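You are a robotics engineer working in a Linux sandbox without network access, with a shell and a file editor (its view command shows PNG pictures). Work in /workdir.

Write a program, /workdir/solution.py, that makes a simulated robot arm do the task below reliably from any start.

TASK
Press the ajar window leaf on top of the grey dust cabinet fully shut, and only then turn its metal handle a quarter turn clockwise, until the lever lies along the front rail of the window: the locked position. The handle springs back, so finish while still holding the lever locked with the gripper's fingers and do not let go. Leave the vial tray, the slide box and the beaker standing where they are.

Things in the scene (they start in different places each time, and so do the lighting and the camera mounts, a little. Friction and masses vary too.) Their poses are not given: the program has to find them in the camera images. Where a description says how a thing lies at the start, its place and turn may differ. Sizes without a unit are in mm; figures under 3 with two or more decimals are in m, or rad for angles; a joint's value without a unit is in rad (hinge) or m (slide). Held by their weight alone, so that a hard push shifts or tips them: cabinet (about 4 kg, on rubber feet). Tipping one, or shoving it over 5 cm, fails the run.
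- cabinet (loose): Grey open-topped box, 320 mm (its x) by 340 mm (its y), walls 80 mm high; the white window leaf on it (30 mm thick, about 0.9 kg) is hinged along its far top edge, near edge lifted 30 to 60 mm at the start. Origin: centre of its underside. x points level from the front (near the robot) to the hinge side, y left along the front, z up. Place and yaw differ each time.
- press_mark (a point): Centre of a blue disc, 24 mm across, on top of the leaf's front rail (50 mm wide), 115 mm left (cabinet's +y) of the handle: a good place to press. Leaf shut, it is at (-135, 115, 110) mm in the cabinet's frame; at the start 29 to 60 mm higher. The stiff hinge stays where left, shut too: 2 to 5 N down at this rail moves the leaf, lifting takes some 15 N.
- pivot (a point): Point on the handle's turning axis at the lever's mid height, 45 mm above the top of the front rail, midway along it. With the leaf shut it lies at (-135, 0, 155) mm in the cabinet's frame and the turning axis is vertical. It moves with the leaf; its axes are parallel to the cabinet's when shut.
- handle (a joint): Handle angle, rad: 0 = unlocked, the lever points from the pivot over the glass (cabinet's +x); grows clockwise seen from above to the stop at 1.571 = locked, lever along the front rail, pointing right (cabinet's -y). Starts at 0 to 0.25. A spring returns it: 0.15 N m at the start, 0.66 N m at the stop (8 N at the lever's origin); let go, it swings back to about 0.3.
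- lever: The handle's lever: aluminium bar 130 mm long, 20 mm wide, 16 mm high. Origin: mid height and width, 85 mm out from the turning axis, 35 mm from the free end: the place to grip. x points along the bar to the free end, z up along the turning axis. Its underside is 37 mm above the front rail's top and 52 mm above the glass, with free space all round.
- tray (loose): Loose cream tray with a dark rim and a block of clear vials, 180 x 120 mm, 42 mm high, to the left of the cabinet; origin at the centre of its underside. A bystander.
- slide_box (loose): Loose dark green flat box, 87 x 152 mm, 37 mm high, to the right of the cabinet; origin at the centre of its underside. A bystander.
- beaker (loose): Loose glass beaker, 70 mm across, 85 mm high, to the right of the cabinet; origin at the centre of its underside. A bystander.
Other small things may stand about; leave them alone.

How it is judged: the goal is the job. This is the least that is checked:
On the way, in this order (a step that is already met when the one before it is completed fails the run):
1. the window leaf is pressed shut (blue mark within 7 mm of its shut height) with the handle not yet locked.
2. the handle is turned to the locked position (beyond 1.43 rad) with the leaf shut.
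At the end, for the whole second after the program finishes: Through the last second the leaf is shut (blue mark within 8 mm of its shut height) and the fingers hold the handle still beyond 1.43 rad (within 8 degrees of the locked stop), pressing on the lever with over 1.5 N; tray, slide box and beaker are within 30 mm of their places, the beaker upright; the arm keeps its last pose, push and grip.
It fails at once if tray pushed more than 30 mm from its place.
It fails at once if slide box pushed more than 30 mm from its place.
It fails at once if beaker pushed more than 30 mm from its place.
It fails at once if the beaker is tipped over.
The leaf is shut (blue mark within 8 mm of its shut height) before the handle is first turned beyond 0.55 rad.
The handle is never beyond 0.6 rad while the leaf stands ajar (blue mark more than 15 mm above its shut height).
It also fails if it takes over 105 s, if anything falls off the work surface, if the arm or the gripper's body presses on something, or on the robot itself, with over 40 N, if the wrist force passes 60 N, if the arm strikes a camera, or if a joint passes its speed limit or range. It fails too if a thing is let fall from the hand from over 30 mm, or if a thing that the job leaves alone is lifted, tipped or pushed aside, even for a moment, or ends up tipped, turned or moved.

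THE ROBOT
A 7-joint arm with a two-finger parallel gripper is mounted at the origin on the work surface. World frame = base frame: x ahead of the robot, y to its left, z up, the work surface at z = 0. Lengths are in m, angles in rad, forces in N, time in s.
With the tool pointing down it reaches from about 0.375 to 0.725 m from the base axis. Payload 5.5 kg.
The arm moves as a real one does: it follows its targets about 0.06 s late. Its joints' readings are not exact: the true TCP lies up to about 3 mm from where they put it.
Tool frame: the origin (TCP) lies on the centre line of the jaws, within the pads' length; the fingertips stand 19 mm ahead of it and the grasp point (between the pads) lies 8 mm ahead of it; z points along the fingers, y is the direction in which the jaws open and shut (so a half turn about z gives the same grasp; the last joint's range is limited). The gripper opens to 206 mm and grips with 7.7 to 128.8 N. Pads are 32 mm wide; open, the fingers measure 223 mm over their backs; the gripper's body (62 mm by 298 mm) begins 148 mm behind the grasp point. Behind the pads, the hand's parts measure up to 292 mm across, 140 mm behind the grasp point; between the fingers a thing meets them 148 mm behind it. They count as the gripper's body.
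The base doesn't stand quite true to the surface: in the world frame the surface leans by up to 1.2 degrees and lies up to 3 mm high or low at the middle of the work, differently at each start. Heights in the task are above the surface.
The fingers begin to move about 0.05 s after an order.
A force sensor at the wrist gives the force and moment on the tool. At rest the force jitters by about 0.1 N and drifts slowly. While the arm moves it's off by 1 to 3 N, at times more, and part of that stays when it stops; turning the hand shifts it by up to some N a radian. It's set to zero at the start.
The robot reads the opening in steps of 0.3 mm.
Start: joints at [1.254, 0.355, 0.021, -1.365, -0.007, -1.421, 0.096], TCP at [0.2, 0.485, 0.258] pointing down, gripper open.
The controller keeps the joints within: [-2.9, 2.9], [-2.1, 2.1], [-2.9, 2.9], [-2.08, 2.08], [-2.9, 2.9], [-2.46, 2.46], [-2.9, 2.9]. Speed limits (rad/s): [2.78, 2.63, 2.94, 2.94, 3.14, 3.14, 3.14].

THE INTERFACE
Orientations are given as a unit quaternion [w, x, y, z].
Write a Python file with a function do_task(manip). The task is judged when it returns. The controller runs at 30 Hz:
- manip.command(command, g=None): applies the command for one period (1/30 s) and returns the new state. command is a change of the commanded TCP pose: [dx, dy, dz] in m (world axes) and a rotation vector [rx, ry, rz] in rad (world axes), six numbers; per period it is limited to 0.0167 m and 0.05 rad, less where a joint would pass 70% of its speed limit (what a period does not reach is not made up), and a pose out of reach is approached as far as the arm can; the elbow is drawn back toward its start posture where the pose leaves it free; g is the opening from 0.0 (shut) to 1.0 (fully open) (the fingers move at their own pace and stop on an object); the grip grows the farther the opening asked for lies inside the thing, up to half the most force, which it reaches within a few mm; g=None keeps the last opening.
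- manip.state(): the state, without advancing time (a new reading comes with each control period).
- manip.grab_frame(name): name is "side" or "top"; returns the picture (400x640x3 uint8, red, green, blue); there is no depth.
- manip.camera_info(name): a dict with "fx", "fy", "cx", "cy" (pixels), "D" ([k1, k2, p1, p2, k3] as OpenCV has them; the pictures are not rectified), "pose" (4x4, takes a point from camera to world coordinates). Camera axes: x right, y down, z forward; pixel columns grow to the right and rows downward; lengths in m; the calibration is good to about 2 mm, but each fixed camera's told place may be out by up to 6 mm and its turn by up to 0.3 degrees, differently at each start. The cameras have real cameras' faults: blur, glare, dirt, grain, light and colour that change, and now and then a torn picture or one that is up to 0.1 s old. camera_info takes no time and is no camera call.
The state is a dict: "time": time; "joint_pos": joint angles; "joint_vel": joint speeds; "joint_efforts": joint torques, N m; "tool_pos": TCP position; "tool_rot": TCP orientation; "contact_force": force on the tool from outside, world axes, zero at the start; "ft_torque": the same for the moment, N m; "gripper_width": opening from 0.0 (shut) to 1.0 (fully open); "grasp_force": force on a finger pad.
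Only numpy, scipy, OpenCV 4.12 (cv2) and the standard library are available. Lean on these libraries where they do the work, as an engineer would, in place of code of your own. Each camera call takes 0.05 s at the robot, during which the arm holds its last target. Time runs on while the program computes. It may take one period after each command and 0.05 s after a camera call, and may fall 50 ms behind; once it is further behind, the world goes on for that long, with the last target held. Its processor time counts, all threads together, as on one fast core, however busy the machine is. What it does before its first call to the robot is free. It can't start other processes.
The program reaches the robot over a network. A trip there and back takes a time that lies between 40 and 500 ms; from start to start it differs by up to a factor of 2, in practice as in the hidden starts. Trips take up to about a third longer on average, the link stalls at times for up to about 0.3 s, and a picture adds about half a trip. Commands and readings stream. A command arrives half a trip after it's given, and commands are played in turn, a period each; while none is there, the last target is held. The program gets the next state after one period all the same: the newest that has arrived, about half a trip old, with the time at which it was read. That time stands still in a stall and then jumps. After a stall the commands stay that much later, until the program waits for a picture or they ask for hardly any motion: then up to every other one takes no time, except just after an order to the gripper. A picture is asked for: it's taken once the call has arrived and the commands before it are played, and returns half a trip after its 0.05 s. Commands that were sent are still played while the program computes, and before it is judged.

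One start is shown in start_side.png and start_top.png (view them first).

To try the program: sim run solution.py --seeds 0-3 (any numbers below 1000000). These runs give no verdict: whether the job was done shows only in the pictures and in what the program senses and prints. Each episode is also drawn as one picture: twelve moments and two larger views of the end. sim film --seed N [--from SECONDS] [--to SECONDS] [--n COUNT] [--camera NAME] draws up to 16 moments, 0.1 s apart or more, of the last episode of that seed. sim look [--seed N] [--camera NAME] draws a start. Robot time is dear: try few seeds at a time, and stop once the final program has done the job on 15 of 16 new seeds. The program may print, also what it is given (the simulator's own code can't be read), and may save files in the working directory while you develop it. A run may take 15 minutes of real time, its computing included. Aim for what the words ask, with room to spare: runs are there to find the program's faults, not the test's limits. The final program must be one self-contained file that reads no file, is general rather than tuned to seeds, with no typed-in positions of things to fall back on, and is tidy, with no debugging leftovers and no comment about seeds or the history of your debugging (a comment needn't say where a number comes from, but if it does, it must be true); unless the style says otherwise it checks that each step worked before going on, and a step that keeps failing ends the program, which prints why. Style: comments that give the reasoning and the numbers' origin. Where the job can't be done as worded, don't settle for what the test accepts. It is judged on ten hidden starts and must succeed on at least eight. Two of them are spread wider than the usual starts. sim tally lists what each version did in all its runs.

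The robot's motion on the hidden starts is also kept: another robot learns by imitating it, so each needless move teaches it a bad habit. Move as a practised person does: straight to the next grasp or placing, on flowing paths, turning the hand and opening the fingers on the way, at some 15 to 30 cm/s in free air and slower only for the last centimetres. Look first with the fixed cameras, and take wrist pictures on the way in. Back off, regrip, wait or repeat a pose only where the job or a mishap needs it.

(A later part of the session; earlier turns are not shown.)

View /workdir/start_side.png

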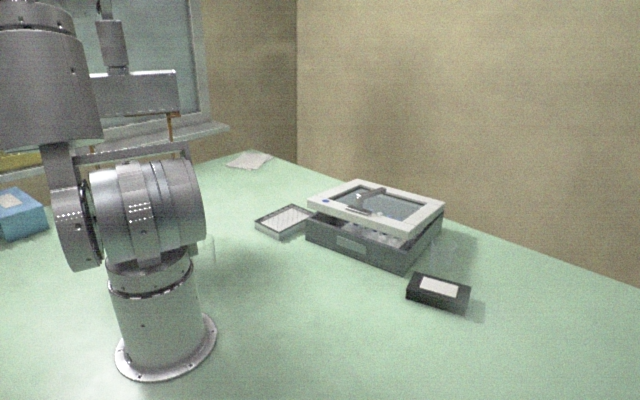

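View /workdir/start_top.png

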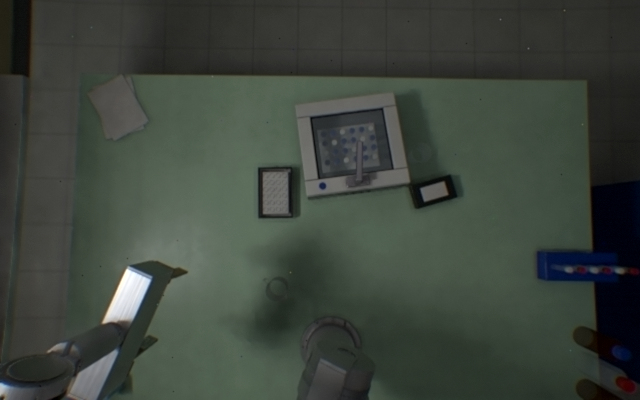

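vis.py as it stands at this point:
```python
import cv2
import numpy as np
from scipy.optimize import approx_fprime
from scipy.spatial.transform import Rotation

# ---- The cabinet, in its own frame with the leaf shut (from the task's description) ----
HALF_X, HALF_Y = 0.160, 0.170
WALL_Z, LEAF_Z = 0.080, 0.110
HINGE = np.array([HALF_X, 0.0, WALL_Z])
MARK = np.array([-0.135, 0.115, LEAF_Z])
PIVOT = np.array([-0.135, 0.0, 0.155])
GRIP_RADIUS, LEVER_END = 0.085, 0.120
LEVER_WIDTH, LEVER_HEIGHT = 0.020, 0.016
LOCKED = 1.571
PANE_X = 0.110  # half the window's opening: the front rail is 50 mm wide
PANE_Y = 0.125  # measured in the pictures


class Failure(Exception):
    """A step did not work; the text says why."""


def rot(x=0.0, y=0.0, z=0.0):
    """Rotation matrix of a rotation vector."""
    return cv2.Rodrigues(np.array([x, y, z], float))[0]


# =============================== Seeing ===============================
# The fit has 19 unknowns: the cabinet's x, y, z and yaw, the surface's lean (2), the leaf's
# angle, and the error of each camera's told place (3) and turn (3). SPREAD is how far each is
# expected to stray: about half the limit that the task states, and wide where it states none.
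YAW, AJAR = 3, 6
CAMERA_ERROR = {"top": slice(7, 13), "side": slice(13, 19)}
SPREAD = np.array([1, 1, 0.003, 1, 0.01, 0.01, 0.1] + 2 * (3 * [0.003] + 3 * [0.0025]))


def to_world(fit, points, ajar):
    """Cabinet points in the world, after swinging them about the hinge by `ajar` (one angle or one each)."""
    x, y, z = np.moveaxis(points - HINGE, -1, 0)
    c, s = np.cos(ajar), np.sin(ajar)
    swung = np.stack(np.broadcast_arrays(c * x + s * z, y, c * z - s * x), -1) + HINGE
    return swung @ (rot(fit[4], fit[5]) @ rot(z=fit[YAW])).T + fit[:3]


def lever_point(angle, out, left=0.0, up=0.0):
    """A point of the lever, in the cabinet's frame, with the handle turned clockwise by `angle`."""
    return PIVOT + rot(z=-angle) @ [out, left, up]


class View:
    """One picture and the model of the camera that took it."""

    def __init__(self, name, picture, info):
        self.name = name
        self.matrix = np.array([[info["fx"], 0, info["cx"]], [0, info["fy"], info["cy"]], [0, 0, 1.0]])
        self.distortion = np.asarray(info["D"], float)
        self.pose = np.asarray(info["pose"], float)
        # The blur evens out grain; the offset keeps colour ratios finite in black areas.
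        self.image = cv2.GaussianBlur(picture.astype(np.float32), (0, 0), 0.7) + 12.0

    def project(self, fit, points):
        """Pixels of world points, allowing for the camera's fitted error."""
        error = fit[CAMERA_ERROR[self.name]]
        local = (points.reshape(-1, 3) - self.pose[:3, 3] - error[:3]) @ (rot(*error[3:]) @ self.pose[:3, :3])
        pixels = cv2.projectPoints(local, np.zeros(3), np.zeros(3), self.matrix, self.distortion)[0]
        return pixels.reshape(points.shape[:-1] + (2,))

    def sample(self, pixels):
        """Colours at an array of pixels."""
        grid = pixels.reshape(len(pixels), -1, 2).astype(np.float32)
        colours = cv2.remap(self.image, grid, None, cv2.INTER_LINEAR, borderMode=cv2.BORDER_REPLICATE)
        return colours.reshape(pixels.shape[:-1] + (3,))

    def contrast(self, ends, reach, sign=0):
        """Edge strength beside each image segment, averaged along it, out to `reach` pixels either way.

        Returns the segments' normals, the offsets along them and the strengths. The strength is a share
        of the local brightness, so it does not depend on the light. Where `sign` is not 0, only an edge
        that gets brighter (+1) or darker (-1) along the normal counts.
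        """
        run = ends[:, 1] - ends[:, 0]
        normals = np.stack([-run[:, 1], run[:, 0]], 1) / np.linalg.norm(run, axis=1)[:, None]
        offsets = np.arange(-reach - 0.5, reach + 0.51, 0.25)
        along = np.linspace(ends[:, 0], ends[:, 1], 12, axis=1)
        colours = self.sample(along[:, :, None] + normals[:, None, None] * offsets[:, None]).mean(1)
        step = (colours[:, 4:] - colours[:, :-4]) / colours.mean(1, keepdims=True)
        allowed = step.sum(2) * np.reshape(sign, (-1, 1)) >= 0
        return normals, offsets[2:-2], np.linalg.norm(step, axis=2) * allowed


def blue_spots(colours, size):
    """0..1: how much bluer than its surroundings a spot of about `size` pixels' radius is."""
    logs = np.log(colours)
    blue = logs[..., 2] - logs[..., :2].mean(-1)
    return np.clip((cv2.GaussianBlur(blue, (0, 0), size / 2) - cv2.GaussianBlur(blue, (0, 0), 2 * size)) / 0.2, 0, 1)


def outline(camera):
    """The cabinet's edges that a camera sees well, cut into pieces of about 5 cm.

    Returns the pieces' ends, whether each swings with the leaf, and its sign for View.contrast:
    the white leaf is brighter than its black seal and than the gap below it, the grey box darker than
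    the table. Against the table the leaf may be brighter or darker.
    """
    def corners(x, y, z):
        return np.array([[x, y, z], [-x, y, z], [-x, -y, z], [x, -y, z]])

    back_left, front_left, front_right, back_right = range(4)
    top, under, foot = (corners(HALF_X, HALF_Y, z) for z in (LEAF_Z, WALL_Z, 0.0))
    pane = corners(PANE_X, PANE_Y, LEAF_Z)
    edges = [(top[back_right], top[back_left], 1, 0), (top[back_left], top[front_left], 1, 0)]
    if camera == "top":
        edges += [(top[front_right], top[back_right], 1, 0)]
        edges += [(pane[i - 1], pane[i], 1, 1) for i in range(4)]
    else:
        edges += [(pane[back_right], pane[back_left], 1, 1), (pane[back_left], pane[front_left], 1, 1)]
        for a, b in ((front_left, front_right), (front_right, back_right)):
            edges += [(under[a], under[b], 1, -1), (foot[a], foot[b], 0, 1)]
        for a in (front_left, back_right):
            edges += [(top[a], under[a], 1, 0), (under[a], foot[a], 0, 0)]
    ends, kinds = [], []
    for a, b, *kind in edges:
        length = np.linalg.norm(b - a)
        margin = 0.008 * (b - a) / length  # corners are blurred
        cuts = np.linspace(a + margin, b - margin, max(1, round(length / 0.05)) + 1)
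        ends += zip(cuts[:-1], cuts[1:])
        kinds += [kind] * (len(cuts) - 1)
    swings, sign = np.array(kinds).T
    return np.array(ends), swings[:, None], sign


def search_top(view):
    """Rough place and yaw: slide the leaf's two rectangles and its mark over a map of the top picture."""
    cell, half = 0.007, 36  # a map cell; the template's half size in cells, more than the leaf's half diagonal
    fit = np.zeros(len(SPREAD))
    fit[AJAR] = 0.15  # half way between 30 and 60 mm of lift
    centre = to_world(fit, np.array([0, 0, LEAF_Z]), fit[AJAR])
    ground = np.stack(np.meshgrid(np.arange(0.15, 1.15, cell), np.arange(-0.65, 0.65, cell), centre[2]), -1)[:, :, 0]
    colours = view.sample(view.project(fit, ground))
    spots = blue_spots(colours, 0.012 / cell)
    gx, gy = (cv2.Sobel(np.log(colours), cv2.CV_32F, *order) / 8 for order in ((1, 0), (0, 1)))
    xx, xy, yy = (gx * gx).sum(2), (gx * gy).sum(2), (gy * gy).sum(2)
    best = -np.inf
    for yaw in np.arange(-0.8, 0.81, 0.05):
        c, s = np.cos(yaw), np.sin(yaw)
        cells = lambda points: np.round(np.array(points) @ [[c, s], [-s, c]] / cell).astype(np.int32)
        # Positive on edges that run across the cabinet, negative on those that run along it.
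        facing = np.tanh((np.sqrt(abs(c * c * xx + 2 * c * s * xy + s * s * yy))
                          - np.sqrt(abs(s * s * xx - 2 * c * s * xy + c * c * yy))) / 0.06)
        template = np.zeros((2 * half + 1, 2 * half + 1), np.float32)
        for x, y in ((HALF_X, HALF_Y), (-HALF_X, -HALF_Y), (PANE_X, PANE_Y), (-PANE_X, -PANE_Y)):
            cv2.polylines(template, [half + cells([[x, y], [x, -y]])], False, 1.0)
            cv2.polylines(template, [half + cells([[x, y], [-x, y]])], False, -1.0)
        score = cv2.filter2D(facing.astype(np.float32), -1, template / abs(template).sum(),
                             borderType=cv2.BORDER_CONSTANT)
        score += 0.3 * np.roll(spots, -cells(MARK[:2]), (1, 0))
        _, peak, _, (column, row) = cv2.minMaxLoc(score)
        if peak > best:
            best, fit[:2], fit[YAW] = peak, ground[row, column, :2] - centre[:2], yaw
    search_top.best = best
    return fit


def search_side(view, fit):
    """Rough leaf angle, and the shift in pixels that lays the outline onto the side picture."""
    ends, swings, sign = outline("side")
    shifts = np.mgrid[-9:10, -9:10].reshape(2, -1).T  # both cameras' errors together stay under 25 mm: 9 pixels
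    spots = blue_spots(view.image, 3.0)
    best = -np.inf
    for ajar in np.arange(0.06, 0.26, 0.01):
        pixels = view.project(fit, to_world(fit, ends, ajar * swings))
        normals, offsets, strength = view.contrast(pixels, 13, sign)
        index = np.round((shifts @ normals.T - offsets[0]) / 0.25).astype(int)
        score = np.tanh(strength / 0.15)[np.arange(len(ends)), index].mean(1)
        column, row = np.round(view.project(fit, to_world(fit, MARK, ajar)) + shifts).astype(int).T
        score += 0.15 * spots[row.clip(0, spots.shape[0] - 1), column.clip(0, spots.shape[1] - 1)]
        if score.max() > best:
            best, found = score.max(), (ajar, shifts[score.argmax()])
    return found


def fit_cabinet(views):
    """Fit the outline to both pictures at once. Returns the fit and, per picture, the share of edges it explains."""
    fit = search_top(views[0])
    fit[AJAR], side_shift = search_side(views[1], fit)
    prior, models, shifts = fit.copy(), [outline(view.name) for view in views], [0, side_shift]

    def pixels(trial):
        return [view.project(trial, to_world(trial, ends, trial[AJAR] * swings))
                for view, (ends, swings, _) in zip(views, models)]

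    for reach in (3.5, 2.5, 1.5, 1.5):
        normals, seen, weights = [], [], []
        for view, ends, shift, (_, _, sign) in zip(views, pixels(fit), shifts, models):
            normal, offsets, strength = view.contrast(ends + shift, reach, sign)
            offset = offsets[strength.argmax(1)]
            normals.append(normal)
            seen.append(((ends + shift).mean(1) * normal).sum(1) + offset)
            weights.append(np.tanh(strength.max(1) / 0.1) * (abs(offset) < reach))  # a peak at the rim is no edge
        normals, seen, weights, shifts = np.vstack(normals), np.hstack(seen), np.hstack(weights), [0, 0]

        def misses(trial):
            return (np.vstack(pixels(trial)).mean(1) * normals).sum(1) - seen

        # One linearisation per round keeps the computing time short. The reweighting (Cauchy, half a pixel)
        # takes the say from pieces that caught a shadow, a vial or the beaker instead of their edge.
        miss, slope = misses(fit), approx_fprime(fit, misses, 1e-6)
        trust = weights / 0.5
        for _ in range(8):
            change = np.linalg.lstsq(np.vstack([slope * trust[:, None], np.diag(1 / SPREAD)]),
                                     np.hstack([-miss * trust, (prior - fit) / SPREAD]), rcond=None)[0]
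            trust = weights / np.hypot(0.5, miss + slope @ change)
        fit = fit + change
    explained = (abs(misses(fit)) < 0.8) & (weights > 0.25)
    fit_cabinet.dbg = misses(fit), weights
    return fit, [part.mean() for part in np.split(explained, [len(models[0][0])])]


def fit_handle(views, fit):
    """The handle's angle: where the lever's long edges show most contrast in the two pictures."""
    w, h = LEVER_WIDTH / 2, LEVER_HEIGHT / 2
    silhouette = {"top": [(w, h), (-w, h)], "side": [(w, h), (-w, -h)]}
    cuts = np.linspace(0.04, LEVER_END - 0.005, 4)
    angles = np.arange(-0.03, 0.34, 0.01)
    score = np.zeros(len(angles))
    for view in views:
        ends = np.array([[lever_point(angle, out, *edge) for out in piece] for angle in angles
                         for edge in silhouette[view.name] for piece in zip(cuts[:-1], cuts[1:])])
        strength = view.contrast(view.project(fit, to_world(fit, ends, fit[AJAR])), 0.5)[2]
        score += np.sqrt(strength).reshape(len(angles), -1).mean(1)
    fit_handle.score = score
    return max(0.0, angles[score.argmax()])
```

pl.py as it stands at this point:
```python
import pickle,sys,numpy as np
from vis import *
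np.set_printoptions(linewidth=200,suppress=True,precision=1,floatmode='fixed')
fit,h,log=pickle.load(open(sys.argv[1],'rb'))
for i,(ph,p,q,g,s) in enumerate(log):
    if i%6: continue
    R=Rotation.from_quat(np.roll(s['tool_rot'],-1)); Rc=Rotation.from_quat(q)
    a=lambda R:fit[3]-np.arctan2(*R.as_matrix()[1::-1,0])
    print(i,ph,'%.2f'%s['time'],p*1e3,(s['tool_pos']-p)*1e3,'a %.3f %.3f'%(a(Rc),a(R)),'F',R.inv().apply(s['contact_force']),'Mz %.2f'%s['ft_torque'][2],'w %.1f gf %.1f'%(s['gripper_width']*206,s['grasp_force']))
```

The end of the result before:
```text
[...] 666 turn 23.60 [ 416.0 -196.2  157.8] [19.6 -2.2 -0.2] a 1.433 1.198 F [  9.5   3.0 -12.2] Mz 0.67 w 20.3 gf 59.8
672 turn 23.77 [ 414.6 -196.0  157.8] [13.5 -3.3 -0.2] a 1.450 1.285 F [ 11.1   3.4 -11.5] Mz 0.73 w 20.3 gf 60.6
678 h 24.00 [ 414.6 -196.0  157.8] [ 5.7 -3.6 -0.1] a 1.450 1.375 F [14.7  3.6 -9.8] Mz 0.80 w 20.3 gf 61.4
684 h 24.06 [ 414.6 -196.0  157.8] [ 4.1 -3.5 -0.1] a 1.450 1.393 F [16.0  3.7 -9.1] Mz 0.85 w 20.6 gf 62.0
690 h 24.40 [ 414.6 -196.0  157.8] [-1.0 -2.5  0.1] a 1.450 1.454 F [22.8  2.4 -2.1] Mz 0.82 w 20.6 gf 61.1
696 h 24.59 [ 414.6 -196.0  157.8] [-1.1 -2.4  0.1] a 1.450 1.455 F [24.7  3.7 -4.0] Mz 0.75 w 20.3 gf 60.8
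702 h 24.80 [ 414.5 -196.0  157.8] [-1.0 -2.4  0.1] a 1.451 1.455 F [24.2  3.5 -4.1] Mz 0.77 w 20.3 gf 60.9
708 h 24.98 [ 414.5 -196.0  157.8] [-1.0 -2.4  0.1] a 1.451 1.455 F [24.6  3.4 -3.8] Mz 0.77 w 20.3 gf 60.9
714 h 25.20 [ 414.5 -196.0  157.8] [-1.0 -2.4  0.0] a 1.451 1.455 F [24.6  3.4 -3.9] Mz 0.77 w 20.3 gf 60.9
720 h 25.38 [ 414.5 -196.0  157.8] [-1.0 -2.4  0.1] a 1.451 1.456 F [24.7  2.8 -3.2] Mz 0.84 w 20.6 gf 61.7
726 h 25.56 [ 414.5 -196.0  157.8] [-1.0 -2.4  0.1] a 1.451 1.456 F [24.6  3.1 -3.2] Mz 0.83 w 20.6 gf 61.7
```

```bash
cd /workdir; python3 pl.py logs/exp_7174.pkl | awk 'NR>14' | cut -c1-130 | awk '!/ g1[789] /'; python3 pl.py logs/exp_5556.pkl | tail -5
```

View /workdir/pics/film_18_1.png

```text
84 h 4.17 [567.2 143.4 179.9] [-12.1   9.4   4.7] a -0.000 -0.027 F [-3.5  0.1  0.1] Mz -0.01 w 0.5 gf 0.0
90 h 4.33 [567.2 143.4 179.9] [-1.1  1.9  1.2] a -0.000 -0.002 F [-3.0  0.6 -0.3] Mz -0.03 w 0.5 gf 0.0
96 h 4.62 [567.2 143.4 179.9] [ 1.0  2.0 -1.0] a -0.000 -0.002 F [-3.0 -0.4  0.1] Mz -0.01 w 0.5 gf 0.0
102 push 4.81 [567.0 143.3 178.9] [-0.3  1.3  0.4] a -0.000 -0.001 F [-3.6 -0.4 -0.1] Mz -0.01 w 0.5 gf 0.0
108 push 5.03 [566.4 143.2 174.3] [0.2 0.4 6.1] a -0.000 -0.000 F [-3.5 -0.1 -0.2] Mz -0.01 w 0.5 gf 0.0
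114 push 5.23 [565.5 143.0 167.0] [ 0.6  0.4 13.3] a -0.000 0.000 F [-3.3 -0.6 -0.2] Mz -0.01 w 0.5 gf 0.0
120 push 5.43 [564.3 142.7 158.3] [ 2.5  0.8 20.4] a -0.000 0.000 F [-3.2 -0.1 -0.2] Mz -0.01 w 0.5 gf 0.0
126 push 5.62 [563.2 142.5 149.6] [ 2.9  0.9 23.6] a -0.000 0.000 F [-3.7 -0.6 -0.2] Mz -0.01 w 0.5 gf 0.0
132 push 5.79 [562.2 142.3 142.0] [ 3.2  1.0 25.1] a -0.000 0.000 F [-3.5 -0.3  0.2] Mz -0.01 w 0.5 gf 0.0
138 push 6.03 [561.5 142.1 136.8] [ 2.9  1.0 22.3] a -0.000 0.000 F [-6.6 -0.7 -3.9] Mz -0.02 w 0.5 gf 1.8
144 h 6.23 [561.3 142.1 135.3] [ 2.1  0.8 15.7] a -0.000 0.000 F [-6.8 -0.9 -4.0] Mz -0.01 w 0.5 gf 1.8
150 h 6.41 [561.3 142.1 135.3] [0.8 0.5 7.6] a -0.000 0.000 F [-6.8 -0.7 -4.0] Mz -0.01 w 0.5 gf 1.8
156 h 6.61 [561.3 142.1 135.3] [0.2 0.4 1.7] a -0.000 0.000 F [-6.8 -0.7 -3.1] Mz -0.02 w 0.5 gf 1.7
162 h 6.80 [561.3 142.1 135.3] [-0.1  0.3 -0.1] a -0.000 0.000 F [-7.0 -0.9 -3.1] Mz -0.02 w 0.5 gf 1.7
168 creep 7.03 [561.3 142.1 135.2] [ 0.0  0.3 -0.8] a -0.000 0.000 F [-6.1 -1.0 -3.6] Mz -0.02 w 0.5 gf 1.7
174 creep 7.23 [561.3 142.1 134.6] [-0.1  0.3 -1.0] a -0.000 -0.000 F [-4.2 -0.6 -1.8] Mz -0.02 w 0.5 gf 1.0
180 creep 7.42 [561.3 142.1 134.0] [0.2 0.2 0.8] a -0.000 0.000 F [-3.8 -0.1 -0.0] Mz -0.02 w 0.5 gf 0.0
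186 creep 7.62 [561.3 142.1 133.4] [0.2 0.3 2.1] a -0.000 0.000 F [-3.5 -0.5 -0.1] Mz -0.01 w 0.5 gf 0.0
192 creep 7.81 [561.3 142.1 132.8] [0.2 0.3 2.1] a -0.000 0.000 F [-3.4 -0.4 -0.2] Mz -0.00 w 0.5 gf 0.0
198 creep 8.02 [561.3 142.1 132.2] [0.2 0.3 2.1] a -0.000 0.000 F [-3.5 -0.2 -0.4] Mz -0.01 w 0.5 gf 0.0
204 creep 8.22 [561.3 142.1 131.6] [0.2 0.3 2.2] a -0.000 0.000 F [-3.7 -0.1 -0.2] Mz -0.01 w 0.5 gf 0.0
210 creep 8.41 [561.3 142.1 131.0] [0.2 0.3 2.4] a -0.000 0.000 F [-4.5 -0.6 -3.4] Mz -0.02 w 0.5 gf 1.6
216 creep 8.62 [561.3 142.1 130.4] [0.1 0.3 2.2] a -0.000 0.000 F [-4.6 -0.4 -3.3] Mz -0.02 w 0.5 gf 1.6
222 creep 8.80 [561.3 142.1 129.8] [0.0 0.3 2.2] a -0.000 0.000 F [-5.6 -0.7 -3.2] Mz -0.01 w 0.5 gf 1.6
228 creep 8.97 [561.3 142.1 129.2] [-0.0  0.3  2.2] a -0.000 0.000 F [-6.3 -0.8 -3.3] Mz -0.02 w 0.5 gf 1.7
234 creep 9.21 [561.3 142.1 128.6] [-0.1  0.3  2.1] a -0.000 0.000 F [-7.1 -0.7 -3.8] Mz -0.02 w 0.5 gf 1.7
240 creep 9.41 [561.3 142.1 128.0] [0.1 0.3 2.2] a -0.000 0.000 F [-7.0 -0.9 -3.8] Mz -0.02 w 0.5 gf 1.7
246 creep 9.62 [561.3 142.1 127.4] [0.1 0.3 2.1] a -0.000 0.000 F [-7.0 -0.5 -3.8] Mz -0.02 w 0.5 gf 1.7
252 creep 9.80 [561.3 142.1 126.8] [0.2 0.3 2.2] a -0.000 0.000 F [-7.3 -0.5 -3.9] Mz -0.01 w 0.5 gf 1.7
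258 creep 10.02 [561.3 142.1 126.2] [0.2 0.3 2.2] a -0.000 0.000 F [-7.1 -0.6 -3.4] Mz -0.02 w 0.5 gf 1.7
264 creep 10.22 [561.3 142.1 125.6] [0.2 0.3 2.3] a -0.000 0.000 F [-7.0 -0.2 -3.6] Mz -0.02 w 0.5 gf 1.7
270 creep 10.40 [561.3 142.1 125.0] [0.2 0.3 2.4] a -0.000 0.000 F [-6.8 -0.3 -3.5] Mz -0.02 w 0.5 gf 1.7
276 creep 10.59 [561.3 142.1 124.4] [0.3 0.3 2.6] a -0.000 0.000 F [-7.6 -0.6 -7.4] Mz -0.02 w 0.5 gf 3.7
282 h 10.83 [561.3 142.1 124.0] [0.2 0.3 2.8] a -0.000 0.000 F [-11.2  -1.8 -22.8] Mz -0.03 w 0.5 gf 11.4
288 h 11.03 [561.3 142.1 124.0] [0.2 0.4 2.6] a -0.000 0.000 F [-14.0  -3.1 -35.4] Mz -0.03 w 0.5 gf 17.6
294 h 11.15 [561.3 142.1 124.0] [0.2 0.3 2.5] a -0.000 0.000 F [-16.1  -3.8 -43.1] Mz -0.04 w 0.5 gf 21.6
300 h 11.41 [561.3 142.1 124.0] [0.2 0.4 2.5] a -0.000 -0.000 F [-17.3  -3.8 -45.4] Mz -0.03 w 0.5 gf 22.7
306 h 11.62 [561.3 142.1 124.0] [0.2 0.4 2.5] a -0.000 -0.000 F [-17.4  -3.9 -45.5] Mz -0.04 w 0.5 gf 22.7
312 lift 11.81 [561.3 142.1 125.0] [0.2 0.4 1.6] a 0.002 -0.000 F [-17.5  -3.9 -45.5] Mz -0.04 w 0.5 gf 22.7
318 lift 12.03 [561.3 142.1 137.2] [  0.2   0.4 -10.6] a 0.026 -0.000 F [-17.2  -3.6 -45.7] Mz -0.04 w 0.5 gf 22.7
324 lift 12.18 [561.3 142.1 157.8] [  0.2   0.4 -31.2] a 0.068 -0.000 F [-17.4  -3.8 -45.6] Mz -0.03 w 0.5 gf 22.7
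330 lift 12.40 [561.3 142.1 179.6] [  0.9   0.5 -52.6] a 0.111 0.006 F [-3.6 -1.3 -2.6] Mz -0.03 w 21.9 gf 1.3
336 lift 12.61 [561.3 142.1 195.4] [ -1.0  -0.4 -54.8] a 0.143 0.037 F [-4.0 -0.5  0.5] Mz -0.01 w 60.2 gf 0.0
342 over 12.82 [562.7 140.7 199.0] [  0.8   1.5 -32.1] a 0.150 0.082 F [-3.1 -0.3 -0.5] Mz -0.02 w 61.8 gf 0.0
348 over 13.02 [580.8 123.6 198.5] [-17.8  17.3 -11.4] a 0.150 0.125 F [-4.3  0.8 -0.9] Mz -0.02 w 61.8 gf 0.0
354 over 13.21 [611.3  94.6 197.7] [-49.3  46.7   0.4] a 0.150 0.148 F [-4.0 -0.2 -1.3] Mz -0.02 w 61.8 gf 0.0
360 over 13.43 [643.7  63.9 196.9] [-81.3  76.9   3.8] a 0.150 0.151 F [-5.4 -1.0  0.2] Mz -0.01 w 61.8 gf 0.0
366 over 13.58 [667.1  41.7 196.3] [-92.6  90.9   6.0] a 0.150 0.145 F [-6.3 -1.5 -0.4] Mz -0.02 w 61.8 gf 0.0
372 down 13.83 [672.5  36.6 195.2] [-57.9  57.5   5.1] a 0.150 0.151 F [-3.2  0.7  1.1] Mz -0.02 w 61.8 gf 0.0
378 down 14.03 [672.5  36.6 183.2] [-24.9  26.0  16.2] a 0.150 0.153 F [-3.5  0.9  0.1] Mz -0.02 w 61.8 gf 0.0
384 down 14.23 [672.5  36.6 166.6] [-1.4  4.3 31.9] a 0.150 0.155 F [-3.4  1.3 -1.1] Mz -0.02 w 61.8 gf 0.0
390 down 14.42 [672.5  36.6 156.5] [ 2.0 -0.1 40.1] a 0.150 0.153 F [-3.6  0.1  0.1] Mz -0.01 w 61.8 gf 0.0
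396 h 14.60 [672.5  36.6 156.2] [-1.0  0.2 29.1] a 0.150 0.151 F [-3.6 -0.3  0.3] Mz -0.01 w 61.8 gf 0.0
402 h 14.83 [672.5  36.6 156.2] [-0.2  0.7 10.5] a 0.150 0.149 F [-3.9 -0.2  0.1] Mz -0.02 w 61.8 gf 0.0
408 g24 15.03 [672.5  36.6 156.2] [-0.9 -0.3 -0.3] a 0.150 0.149 F [-4.0  0.4  1.1] Mz -0.02 w 61.8 gf 0.0
414 g24 15.17 [672.5  36.6 156.2] [-0.8 -0.3 -0.6] a 0.150 0.149 F [-4.3  0.1  0.1] Mz -0.02 w 61.8 gf 0.0
420 g24 15.43 [672.5  36.6 156.2] [-0.6 -0.0 -0.6] a 0.150 0.150 F [-3.9  0.6 -0.4] Mz -0.01 w 61.8 gf 0.0
426 g24 15.63 [672.5  36.6 156.2] [ 0.1  2.5 -0.9] a 0.150 0.147 F [-4.2  0.1  0.3] Mz -0.02 w 47.9 gf 0.0
432 g24 15.82 [672.5  36.6 156.2] [ 0.4  1.5 -0.8] a 0.150 0.148 F [-3.7  0.9  1.2] Mz -0.01 w 24.6 gf 0.3
438 g21 16.02 [672.5  36.6 156.2] [0.2 0.5 0.1] a 0.150 0.150 F [-4.3 -0.0 -0.2] Mz -0.02 w 24.1 gf 0.0
444 g21 16.20 [672.5  36.6 156.2] [0.2 0.4 0.4] a 0.150 0.150 F [-4.4  0.1  0.1] Mz -0.02 w 24.1 gf 0.0
450 g21 16.35 [672.5  36.6 156.2] [0.2 0.3 0.4] a 0.150 0.150 F [-4.3  0.1  0.0] Mz -0.02 w 24.1 gf 0.0
456 g21 16.58 [672.5  36.6 156.2] [0.1 0.3 0.4] a 0.150 0.150 F [-4.2  1.5  0.2] Mz -0.01 w 22.2 gf 0.6
462 g21 16.76 [672.5  36.6 156.2] [ 0.2 -0.1  0.4] a 0.150 0.150 F [-4.6  2.1 -0.2] Mz 0.29 w 21.4 gf 14.7
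468 g20 16.96 [672.5  36.6 156.2] [ 0.2 -0.1  0.4] a 0.150 0.150 F [-4.3  3.3  0.6] Mz 0.31 w 21.4 gf 15.1
474 g20 17.23 [672.5  36.6 156.2] [ 0.1 -0.1  0.4] a 0.150 0.150 F [-4.2  4.5  1.3] Mz 0.33 w 21.4 gf 15.3
480 g20 17.43 [672.5  36.6 156.2] [0.1 0.0 0.4] a 0.150 0.150 F [-4.3  5.1  1.5] Mz 0.35 w 21.4 gf 15.9
486 g20 17.60 [672.5  36.6 156.2] [ 0.2 -0.3  0.4] a 0.150 0.150 F [-4.4  6.7  1.7] Mz 0.71 w 20.9 gf 38.3
492 g20 17.82 [672.5  36.6 156.2] [ 0.2 -0.4  0.4] a 0.150 0.150 F [-4.2  6.6  1.6] Mz 0.69 w 20.9 gf 37.9
606 turn 21.60 [672.5  36.4 156.2] [ 0.2 -0.7  0.4] a 0.152 0.149 F [-3.3  8.6  2.8] Mz 0.84 w 20.6 gf 62.3
612 turn 21.76 [672.6  34.1 156.2] [0.1 1.6 0.4] a 0.179 0.149 F [-3.2  8.3  2.4] Mz 0.84 w 20.6 gf 62.3
618 turn 22.02 [672.7  29.4 156.2] [-0.0  6.3  0.4] a 0.235 0.149 F [-3.1  8.5  2.5] Mz 0.84 w 20.6 gf 62.3
624 turn 22.18 [672.4  22.7 156.2] [ 0.3 12.9  0.4] a 0.314 0.154 F [-2.6  9.4  2.6] Mz 1.00 w 20.6 gf 63.0
630 turn 22.43 [671.3  14.4 156.3] [ 1.5 20.5  0.4] a 0.413 0.176 F [-3.3  9.6  3.1] Mz 1.03 w 20.6 gf 63.1
636 turn 22.58 [668.9   5.0 156.3] [ 3.8 26.5  0.6] a 0.526 0.217 F [ 0.6  5.9 12.4] Mz 0.72 w 20.6 gf 60.2
642 turn 22.82 [665.2  -4.8 156.4] [ 5.9 30.1  0.8] a 0.650 0.308 F [-0.9  2.4 20.6] Mz 0.39 w 20.3 gf 57.0
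648 turn 23.02 [660.1 -14.5 156.4] [10.0 31.7  1.2] a 0.778 0.407 F [-1.2  2.1 21.6] Mz 0.42 w 20.3 gf 57.5
654 turn 23.20 [653.8 -23.4 156.5] [15.0 32.0  1.8] a 0.908 0.511 F [-6.7  3.9 20.1] Mz 0.54 w 20.3 gf 59.3
660 turn 23.41 [646.5 -31.3 156.6] [18.8 29.2  0.6] a 1.034 0.639 F [-11.8   5.6  -6.1] Mz 0.63 w 20.3 gf 60.6
666 turn 23.63 [638.9 -37.8 156.7] [20.9 24.5  0.1] a 1.151 0.783 F [-9.2  7.9 -5.0] Mz 0.79 w 20.6 gf 62.3
672 turn 23.73 [631.6 -42.7 156.8] [25.3 24.6  0.1] a 1.255 0.848 F [-7.7  8.0 -5.4] Mz 0.82 w 20.6 gf 62.6
678 turn 24.01 [625.2 -46.2 156.9] [22.4 16.2  0.2] a 1.341 1.022 F [-4.3  7.5 -4.9] Mz 0.90 w 20.6 gf 62.9
684 turn 24.23 [620.2 -48.5 156.9] [18.9 10.5  0.3] a 1.405 1.155 F [-4.1  7.9 -5.7] Mz 0.83 w 20.6 gf 62.9
690 turn 24.42 [617.3 -49.6 157.0] [15.0  6.4  0.4] a 1.443 1.251 F [-5.0  7.3 -6.7] Mz 0.78 w 20.6 gf 62.3
696 h 24.61 [616.7 -49.8 157.0] [9.3 2.8 0.5] a 1.450 1.335 F [-6.3  6.9 -7.6] Mz 0.74 w 20.6 gf 62.1
702 h 24.82 [616.7 -49.8 157.0] [4.2 0.1 0.6] a 1.450 1.402 F [-4.5  7.4 -6.6] Mz 0.78 w 20.6 gf 62.6
708 h 25.02 [616.7 -49.8 157.0] [ 1.5 -0.5  0.8] a 1.450 1.438 F [ 5.5  8.9 -2.9] Mz 0.95 w 20.6 gf 63.1
714 h 25.22 [616.7 -49.8 157.0] [ 0.2 -0.9  0.8] a 1.450 1.450 F [ 1.1  7.1 -1.3] Mz 0.74 w 20.6 gf 62.0
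720 lock 25.43 [616.5 -49.9 157.0] [ 0.5 -0.9  0.8] a 1.453 1.449 F [ 1.5  8.1 -2.2] Mz 0.71 w 20.6 gf 61.7
726 lock 25.62 [615.8 -50.1 157.0] [ 1.1 -0.6  0.8] a 1.461 1.449 F [ 1.8  8.0 -2.0] Mz 0.73 w 20.6 gf 61.7
732 lock 25.80 [615.2 -50.4 157.0] [ 1.7 -0.4  0.8] a 1.469 1.449 F [ 1.7  7.9 -2.1] Mz 0.72 w 20.6 gf 61.7
738 lock 25.99 [614.5 -50.6 157.0] [ 2.4 -0.2  0.8] a 1.477 1.451 F [ 1.9  7.5 -2.1] Mz 0.82 w 20.6 gf 62.9
744 lock 26.23 [613.9 -50.8 157.0] [ 2.3 -0.3  0.8] a 1.485 1.460 F [ 2.5  7.2 -1.4] Mz 0.82 w 20.6 gf 62.9
750 lock 26.43 [613.2 -51.0 157.0] [ 2.3 -0.3  0.8] a 1.493 1.468 F [ 2.3  7.6 -1.5] Mz 0.83 w 20.6 gf 62.9
756 lock 26.58 [612.6 -51.2 157.0] [ 2.4 -0.3  0.8] a 1.501 1.474 F [ 2.4  7.4 -1.4] Mz 0.82 w 20.6 gf 62.9
762 lock 26.80 [611.9 -51.4 157.0] [ 2.4 -0.4  0.8] a 1.509 1.483 F [ 2.8  7.9 -1.8] Mz 0.82 w 20.6 gf 62.9
768 lock 26.98 [611.3 -51.6 157.0] [ 2.5 -0.4  0.8] a 1.517 1.490 F [ 2.6  7.6 -1.5] Mz 0.83 w 20.6 gf 62.9
774 lock 27.23 [610.6 -51.8 157.1] [ 2.4 -0.5  0.8] a 1.525 1.499 F [ 3.0  7.4 -1.1] Mz 0.82 w 20.6 gf 62.9
780 lock 27.42 [610.0 -52.0 157.1] [ 2.4 -0.5  0.8] a 1.533 1.506 F [ 3.1  7.5 -1.7] Mz 0.84 w 20.6 gf 62.9
786 lock 27.61 [609.3 -52.1 157.1] [ 2.5 -0.6  0.8] a 1.541 1.514 F [ 3.1  7.3 -1.6] Mz 0.82 w 20.6 gf 62.9
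792 lock 27.83 [608.7 -52.3 157.1] [ 2.4 -0.6  0.8] a 1.549 1.523 F [ 3.2  7.4 -1.7] Mz 0.84 w 20.6 gf 62.9
798 lock 28.02 [608.0 -52.5 157.1] [ 2.4 -0.7  0.8] a 1.557 1.531 F [ 3.2  7.4 -1.4] Mz 0.83 w 20.6 gf 62.9
804 lock 28.13 [607.3 -52.6 157.1] [ 2.7 -0.6  0.8] a 1.565 1.535 F [ 3.5  7.2 -1.7] Mz 0.83 w 20.6 gf 62.9
810 lock 28.42 [606.7 -52.8 157.1] [ 2.4 -0.8  0.8] a 1.573 1.546 F [ 3.9  7.5 -1.5] Mz 0.84 w 20.6 gf 62.9
816 lock 28.63 [606.0 -52.9 157.1] [ 2.3 -0.8  0.8] a 1.581 1.555 F [ 4.0  7.7 -1.5] Mz 0.84 w 20.6 gf 62.9
822 lock 28.83 [605.4 -53.1 157.1] [ 2.3 -0.9  0.8] a 1.589 1.563 F [ 4.0  7.5 -1.4] Mz 0.84 w 20.6 gf 62.9
828 lock 29.02 [604.7 -53.2 157.1] [ 2.4 -0.9  0.8] a 1.597 1.570 F [ 4.2  7.3 -1.5] Mz 0.84 w 20.6 gf 62.9
834 lock 29.18 [604.0 -53.3 157.1] [ 2.5 -1.0  0.8] a 1.605 1.577 F [ 3.9  7.6 -1.8] Mz 0.85 w 20.6 gf 62.9
840 lock 29.41 [603.4 -53.5 157.1] [ 2.4 -1.0  0.8] a 1.613 1.586 F [ 4.1  7.6 -1.6] Mz 0.85 w 20.6 gf 62.9
846 lock 29.62 [602.7 -53.6 157.1] [ 2.4 -1.1  0.8] a 1.621 1.595 F [ 4.6  7.5 -1.6] Mz 0.85 w 20.6 gf 62.9
852 lock 29.82 [602.0 -53.7 157.2] [ 2.4 -1.1  0.8] a 1.629 1.603 F [ 4.7  7.8 -1.5] Mz 0.85 w 20.6 gf 62.9
858 lock 30.03 [601.3 -53.8 157.2] [ 2.3 -1.2  0.8] a 1.637 1.611 F [ 4.8  7.6 -1.6] Mz 0.84 w 20.6 gf 62.9
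864 lock 30.18 [600.7 -53.9 157.2] [ 2.5 -1.2  0.8] a 1.645 1.617 F [ 4.7  8.0 -1.4] Mz 0.85 w 20.6 gf 62.9
870 lock 30.43 [600.0 -54.0 157.2] [ 2.3 -1.3  0.9] a 1.653 1.627 F [ 5.3  7.3 -1.7] Mz 0.85 w 20.6 gf 62.9
876 lock 30.61 [599.3 -54.1 157.2] [ 2.4 -1.3  0.9] a 1.661 1.634 F [ 4.9  7.6 -2.1] Mz 0.85 w 20.6 gf 62.9
882 h 30.74 [599.3 -54.1 157.2] [ 2.1 -1.4  0.9] a 1.661 1.639 F [ 5.3  6.7 -1.1] Mz 0.96 w 20.6 gf 63.1
888 h 31.03 [599.3 -54.1 157.2] [ 1.7 -0.9  0.9] a 1.661 1.649 F [2.8 3.9 0.1] Mz 1.27 w 20.6 gf 63.8
894 h 31.21 [599.3 -54.1 157.2] [ 1.4 -0.6  0.9] a 1.661 1.655 F [0.9 2.6 0.6] Mz 1.44 w 20.9 gf 64.3
900 h 31.43 [599.3 -54.1 157.2] [ 1.2 -0.2  0.9] a 1.661 1.657 F [ 1.4  4.2 -0.9] Mz 1.45 w 20.9 gf 64.3
906 h 31.60 [599.3 -54.1 157.2] [ 1.2 -0.2  0.9] a 1.661 1.657 F [ 1.7  4.2 -0.8] Mz 1.45 w 20.9 gf 64.3
702 h 24.80 [ 414.5 -196.0  157.8] [-1.0 -2.4  0.1] a 1.451 1.455 F [24.2  3.5 -4.1] Mz 0.77 w 20.3 gf 60.9
708 h 24.98 [ 414.5 -196.0  157.8] [-1.0 -2.4  0.1] a 1.451 1.455 F [24.6  3.4 -3.8] Mz 0.77 w 20.3 gf 60.9
714 h 25.20 [ 414.5 -196.0  157.8] [-1.0 -2.4  0.0] a 1.451 1.455 F [24.6  3.4 -3.9] Mz 0.77 w 20.3 gf 60.9
720 h 25.38 [ 414.5 -196.0  157.8] [-1.0 -2.4  0.1] a 1.451 1.456 F [24.7  2.8 -3.2] Mz 0.84 w 20.6 gf 61.7
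726 h 25.56 [ 414.5 -196.0  157.8] [-1.0 -2.4  0.1] a 1.451 1.456 F [24.6  3.1 -3.2] Mz 0.83 w 20.6 gf 61.7
```

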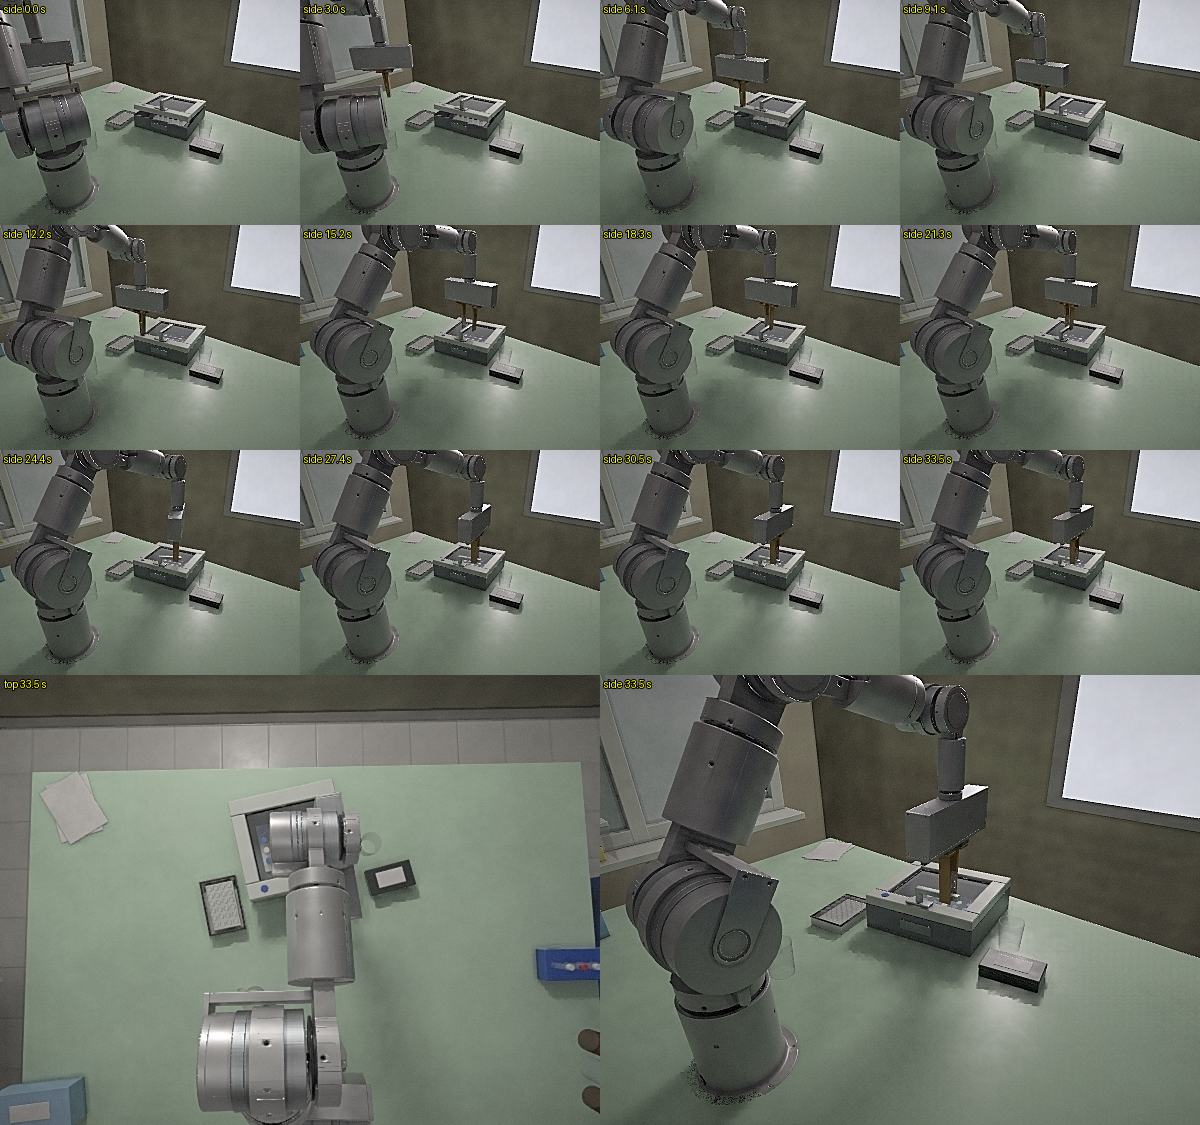

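```bash
cd /workdir; cat > a1.py <<'E'
import pickle,glob,numpy as np
from vis import *
for f in sorted(glob.glob('logs/exp*')):
    fit,h,log=pickle.load(open(f,'rb'))
    gf=np.array([l[4]['grasp_force'] for l in log]); z=np.array([l[4]['tool_pos'][2] for l in log]); t=np.array([l[4]['time'] for l in log]); fz=np.array([l[4]['contact_force'][2] for l in log])
    i=np.argmax(gf>0); j=np.argmax(gf>5)
    print(f,'touch',[(round(t[k],3),round(z[k]*1e3-19,1),round(gf[k],2),round(fz[k],1)) for k in range(i-3,i+6)])
    e=to_world(fit,MARK+[-.016,0,0],fit[6])[2]; s=to_world(fit,MARK,0)[2]
    print(' pred touch',e,'err',z[i]-.019-e,z[i-1]-.019-e,'shut err',z[j]-.019-s)
    print(np.round(np.diff(t[100:160]),3))
E
python3 a1.py | sed 's/np.float64//g'
```

```text
logs/exp_5556.pkl touch [((5.592), (172.9), (0.0), (0.3)), ((5.625), (171.2), (0.0), (0.1)), ((5.675), (168.6), (0.0), (0.4)), ((5.708), (166.8), (1.8), (4.8)), ((5.742), (165.0), (1.88), (5.2)), ((5.792), (162.3), (1.84), (4.8)), ((5.825), (160.4), (1.83), (4.4)), ((5.858), (158.5), (1.81), (4.2)), ((5.9), (156.1), (1.85), (5.0))]
 pred touch 0.16691398055706372 err -8.594278706966496e-05 0.001668085666126251 shut err 0.0032801004592167837
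[0.075 0.033 0.033 0.    0.    0.033 0.033 0.033 0.1   0.033 0.05  0.033
 0.033 0.008 0.    0.033 0.033 0.033 0.092 0.033 0.025 0.033 0.033 0.033
 0.    0.033 0.033 0.033 0.05  0.033 0.033 0.05  0.033 0.033 0.042 0.033
 0.033 0.033 0.    0.033 0.033 0.033 0.05  0.033 0.033 0.025 0.033 0.033
 0.033 0.05  0.033 0.033 0.008 0.    0.033 0.033 0.033 0.1   0.033]
logs/exp_7174.pkl touch [((5.825), (146.9), (0.0), (0.2)), ((5.892), (144.3), (0.0), (-0.3)), ((5.925), (143.1), (0.0), (-0.7)), ((5.958), (142.0), (1.57), (3.2)), ((5.992), (141.1), (1.71), (3.9)), ((6.025), (140.2), (1.79), (3.9)), ((6.058), (139.1), (1.83), (4.7)), ((6.092), (137.9), (1.84), (4.5)), ((6.133), (136.4), (1.82), (4.0))]
 pred touch 0.14298658468465483 err -0.0009713846070127929 7.44294815081814e-05 shut err 0.0016254002335728546
[0.025 0.017 0.033 0.033 0.033 0.05  0.033 0.033 0.033 0.033 0.033 0.033
 0.042 0.033 0.033 0.033 0.033 0.033 0.033 0.033 0.017 0.033 0.033 0.033
 0.042 0.033 0.033 0.033 0.008 0.025 0.033 0.033 0.033 0.067 0.033 0.033
 0.033 0.033 0.033 0.033 0.042 0.033 0.033 0.033 0.033 0.033 0.033 0.017
 0.025 0.033 0.033 0.033 0.058 0.033 0.033 0.008 0.025 0.033 0.033]
```

```bash
cd /workdir; python3 - <<'E'
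s=open('vis.py').read()
s=s.replace("    search_top.best = best\n","").replace("    fit_cabinet.dbg = misses(fit), weights\n","")
s=s[:s.index("def fit_handle")]
s=s.replace("import cv2\nimport numpy as np\nfrom scipy.optimize import approx_fprime\nfrom scipy.spatial.transform import Rotation\n",'''"""Press the dust cabinet's window shut, then turn its handle to the locked stop and hold it there.

One picture from each fixed camera places the cabinet to a few millimetres. That is too coarse for the two
hard stops (the shut leaf, the locked handle), so the last millimetres to each are found by touch.
"""
import cv2
import numpy as np
from scipy.interpolate import BPoly
from scipy.optimize import approx_fprime
from scipy.spatial.transform import Rotation
''')
s=s.replace("LEVER_WIDTH, LEVER_HEIGHT = 0.020, 0.016\n","LEVER_WIDTH, LEVER_HEIGHT = 0.020, 0.016\n")
s=s.replace('''

class Failure''','''
# ---- The robot (from the task's description) ----
PERIOD = 1 / 30
FULL_OPENING = 0.206
TIP_AHEAD, GRASP_AHEAD = 0.019, 0.008  # of the TCP
UP = np.array([0.0, 0.0, 1.0])


class Failure''')
s+='''def fit_handle(top, fit):
    """The handle's angle: where the lever's two long edges show most contrast from above.

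    This is good to about 0.05 rad. From the side the lever blends into the rails behind it.
    """
    angles = np.arange(0.0, 0.36, 0.01)  # it starts below 0.25 and swings back to about 0.3
    cuts = np.linspace(0.04, LEVER_END - 0.005, 4)  # clear of the handle's base plate
    ends = np.array([[lever_point(angle, out, side * LEVER_WIDTH / 2, LEVER_HEIGHT / 2) for out in piece]
                     for angle in angles for side in (-1, 1) for piece in zip(cuts[:-1], cuts[1:])])
    strength = top.contrast(top.project(fit, to_world(fit, ends, fit[AJAR])), 0.5)[2]
    return angles[np.sqrt(strength).reshape(len(angles), -1).mean(1).argmax()]


def look(manip):
    """The cabinet's fit and the handle's angle. A torn or glaring picture fits badly and is taken again."""
    for _ in range(4):
        views = [View(name, manip.grab_frame(name), manip.camera_info(name)) for name in ("top", "side")]
        fit, (top_share, side_share) = fit_cabinet(views)
        # Clean pictures give over 0.85 and 0.6; the beaker and glare always hide some edges from the side.
        if top_share > 0.7 and side_share > 0.5:
            return fit, fit_handle(views[0], fit)
    raise Failure(f"the cabinet's outline fits only {top_share:.0%} of the top and {side_share:.0%} of the side picture")


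# =============================== Moving ===============================
# The hand always points down, so a pose is five numbers: the TCP's x, y, z, the hand's heading (that of
# its x axis, along the pads' width) and the jaws' opening in metres.
HEADING, OPENING = 3, 4


class Arm:
    """Keeps the commanded pose, since commands are increments and the readings come some 0.5 s late."""

    def __init__(self, manip):
        self.manip = manip
        self.state = manip.state()
        self.pose = self.measured()

    def measured(self):
        x_axis = Rotation.from_quat(np.roll(self.state["tool_rot"], -1)).apply([1, 0, 0])
        return np.r_[self.state["tool_pos"], np.arctan2(x_axis[1], x_axis[0]),
                     self.state["gripper_width"] * FULL_OPENING]

    def step(self, pose):
        """Command one period. The gripper is ordered only on a change: orders keep the link from catching up."""
        change = pose - self.pose
        opening = np.clip(pose[OPENING] / FULL_OPENING, 0, 1) if abs(change[OPENING]) > 1e-9 else None
        self.state = self.manip.command(np.r_[change[:3], 0, 0, change[HEADING]], opening)
        self.pose = np.array(pose)

    def glide(self, path, speed, ease, watch=None, stop=True):
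        """Follow a dense list of poses at `speed` (one value or one per pose), calling `watch` each period.

        The progress is smoothed with a Hann window `ease` seconds long, because abrupt changes of speed set
        the arm swinging by about 2 mm. With stop=False the path is left at speed, for the next move to go on.
        """
        lengths = np.linalg.norm(np.diff(path[:, :3], axis=0), axis=1)
        times = np.r_[0, np.cumsum(lengths / np.broadcast_to(speed, len(path))[1:])]
        distances = np.r_[0, np.cumsum(lengths)]
        window = np.hanning(round(ease / PERIOD) + 2)[1:-1]
        ticks = np.arange(-ease, times[-1] + ease + 2 * PERIOD, PERIOD)
        progress = np.interp(ticks, times, distances)
        if not stop:
            progress += np.maximum(ticks - times[-1], 0) * np.ravel(speed)[-1]
        for distance in np.convolve(progress, window / window.sum(), "valid"):
            if distance > distances[-1] + 1e-9:
                break
            self.step(np.array([np.interp(distance, distances, column) for column in path.T]))
            if watch:
                watch()

    def shift(self, goal, seconds):
        """A short straight move, for when the fingers do most of the work."""
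        for pose in np.linspace(self.pose, goal, round(seconds / PERIOD) + 1)[1:]:
            self.step(pose)

    def feeling_speed(self, direction, lead):
        """How fast to feel for a hard stop along `direction`.

        At a stop the arm acts as a spring, stretched by all that was commanded before the reading arrived.
        So the target may run only `lead` ahead of the last reading: that bounds the force whatever the
        link's delay, stalls included. The floor keeps a steady tracking error from halting the search.
        """
        room = lead - (self.pose[:3] - self.state["tool_pos"]) @ direction
        return np.clip(room / (3 * PERIOD), 0.0005, 2.5 * lead)


def bezier(*poses):
    """A dense list of poses on the Bezier curve with these control poses."""
    return BPoly(np.array(poses)[:, None], [0, 1])(np.linspace(0, 1, 200))


def raised(pose, height):
    return pose + np.r_[height * UP, 0, 0]


def swing(start, end):
    """Control poses between `start` and `end` that keep their distance from the base, where the reach ends."""
    middle = (start + end) / 2
    middle[:2] *= (np.hypot(*start[:2]) + np.hypot(*end[:2])) / 2 / np.hypot(*middle[:2])
    return start, middle, end


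def slow_at_end(path, fast, slow):
    """Speeds along a path: `fast`, falling to `slow` between 6 and 2 cm from its end."""
    return np.interp(np.linalg.norm(path[:, :3] - path[-1, :3], axis=1), [0.02, 0.06], [slow, fast])


# =============================== The job ===============================
FREE_SPEED = 0.28
PRESS_SPEED = 0.06
WIDE = 0.070  # opening for lowering the jaws round the lever: 25 mm to spare on each side
LOOSE = 0.025  # opening while turning
FIRM = 0.0198  # opening asked for in the final hold


def press_shut(arm, fit):
    """Push the blue mark down with the closed fingertips until the leaf meets its frame.

    Returns how much higher than the cameras' estimate the arm found the shut leaf.
    """
    def on_mark(height):
        """Fingertips on the mark's arc about the hinge, `height` above its shut place."""
        ajar = height / (HINGE[0] - MARK[0])
        point = to_world(fit, MARK, ajar)
        return np.r_[point[:2], shut_z + height + TIP_AHEAD, fit[YAW], 0.0]

    shut_z = to_world(fit, MARK, 0.0)[2]
    lift = to_world(fit, MARK, fit[AJAR])[2] - shut_z
    above = on_mark(lift + 0.012)
    path = bezier(*swing(arm.pose, raised(above, 0.06)), above)
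    path[:, OPENING] = np.interp(np.linspace(0, 1, len(path)), [0, 0.5], [arm.pose[OPENING], 0.0])
    arm.glide(path, slow_at_end(path, FREE_SPEED, PRESS_SPEED), 0.7, stop=False)

    height = arm.pose[2] - TIP_AHEAD - shut_z
    slow_below, touched = 0.008, False
    while True:
        tips = arm.state["tool_pos"][2] - TIP_AHEAD - shut_z
        if not touched and arm.state["grasp_force"] > 0.5:
            touched = True
            print(f"touch {1e3*(tips - lift):.1f} last {1e3*(last-lift):.1f} lift {1e3*lift:.1f}")
            slow_below = (tips + last) / 2 - lift + 0.004
        last = tips
        if arm.state["grasp_force"] > 4.0 and tips < 0.015:
            print(f"shut {1e3*tips:.1f}")
            return tips
        if height < -0.015:
            raise Failure("the leaf's stop was not felt at the height where it shuts")
        speed = np.clip(3.0 * (height - slow_below), arm.feeling_speed(-UP, 0.0016), PRESS_SPEED)
        height -= speed * PERIOD
        arm.step(on_mark(height))


def on_lever(fit, angle, opening):
    point = to_world(fit, lever_point(angle, GRIP_RADIUS, -(LOOSE - LEVER_WIDTH) / 2, GRASP_AHEAD - 0.003), 0.0)
    return np.r_[point, fit[YAW] - min(angle, LOCKED), opening]


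def take_lever(arm, fit, angle):
    goal = on_lever(fit, angle, WIDE)
    path = bezier(arm.pose, raised(arm.pose, 0.10), raised(goal, 0.08), goal)
    path[:, OPENING] = np.interp(np.linspace(0, 1, len(path)), [0.05, 0.35], [arm.pose[OPENING], WIDE])
    arm.glide(path, slow_at_end(path, 0.22, 0.08), 0.5)
    arm.shift(on_lever(fit, angle, LOOSE), 0.3)


def turn_and_hold(arm, fit, start):
    pivot = to_world(fit, PIVOT, 0.0)
    onward = rot(z=fit[YAW]) @ [-1, 0, 0]

    def torque():
        s = arm.state
        return (s["ft_torque"] + np.cross(s["tool_pos"] - pivot, s["contact_force"]))[2]

    angle = LOCKED - 0.07
    arm.glide(np.array([on_lever(fit, a, LOOSE) for a in np.linspace(start, angle, 100)]), 0.075, 0.7)
    base = []
    while True:
        if fit[YAW] - arm.measured()[HEADING] > LOCKED - 0.12:
            base.append(torque())
        if len(base) > 5 and torque() > np.median(base) + 0.45:
            break
        if angle > LOCKED + 0.17:
            raise Failure("the handle's stop was not felt")
        angle += arm.feeling_speed(onward, 0.0035) * PERIOD / GRIP_RADIUS
        arm.step(on_lever(fit, angle, LOOSE))
    print(f"stop {1e3*((arm.state['tool_pos'] - on_lever(fit, LOCKED, LOOSE)[:3]) @ onward):.1f}")
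    hold = arm.pose.copy()
    hold[:3] += onward * ((arm.state["tool_pos"] - hold[:3]) @ onward + 0.0015 - (LOOSE - LEVER_WIDTH) / 2)
    hold[HEADING], hold[OPENING] = fit[YAW] - LOCKED, FIRM
    arm.shift(hold, 0.4)
    arm.shift(hold, 1.5)


def do_task(manip):
    arm = Arm(manip)
    fit, angle = look(manip)
    fit[2] += press_shut(arm, fit)
    take_lever(arm, fit, angle)
    turn_and_hold(arm, fit, angle)
'''
open('solution.py','w').write(s)
E
cat > tail.py <<'E'

_do=do_task
def do_task(m):
    import pickle,sys
    log=[]; D={}
    class P:
        def state(s): return m.state()
        def camera_info(s,c): D[c+'_info']=m.camera_info(c); return D[c+'_info']
        def grab_frame(s,c): f=m.grab_frame(c); D.setdefault(c,[]).append(f); return f
        def command(s,c,g=None):
            st=m.command(c,g); f=sys._getframe(1); names=[]
            while f is not None and f.f_code.co_name!='do_task': names.append(f.f_code.co_name); f=f.f_back
            log.append(('/'.join(n[:5] for n in names[:0:-1]),np.array(c),g,st)); return st
    global look
    _look=look
    def look(*a):
        r=_look(*a); D['fit']=r[0].copy(); D['h']=r[1]; return r
    D['s0']=m.state()
    try: _do(P())
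    finally:
        D['log']=log; name='/workdir/logs/r_%d_%d.pkl'%(round(D['fit'][0]*1e3),round(D['fit'][1]*1e3)); pickle.dump(D,open(name,'wb')); print(name)
E
cat > pl.py <<'E'
import pickle,sys,numpy as np
from solution import *
np.set_printoptions(linewidth=200,suppress=True,precision=1,floatmode='fixed')
D=pickle.load(open(sys.argv[1],'rb')); fit=D['fit']; p=np.array(D['s0']['tool_pos']); k=int(sys.argv[2]) if len(sys.argv)>2 else 4
piv=to_world(fit,PIVOT,0); C=rot(z=fit[3])
for i,(ph,c,g,s) in enumerate(D['log']):
    p=p+c[:3]
    if i%k: continue
    R=Rotation.from_quat(np.roll(s['tool_rot'],-1))
    a=lambda R:fit[3]-np.arctan2(*R.as_matrix()[1::-1,0])
    print(i,ph,'%.2f'%s['time'],(p-piv)@C*1e3,'v%.0f'%(np.linalg.norm(c[:3])*3e4),(s['tool_pos']-p)@C*1e3,'a %.3f'%a(R),'F',s['contact_force']@C,'Mz %.2f T %.2f'%(s['ft_torque'][2],(s["ft_torque"] + np.cross(s["tool_pos"] - piv, s["contact_force"]))[2]),'w %.1f gf %.1f'%(s['gripper_width']*206,s['grasp_force']))
E
cat solution.py tail.py > dev.py; sim run dev.py --seeds 0-3; python3 pl.py logs/r_556*
```

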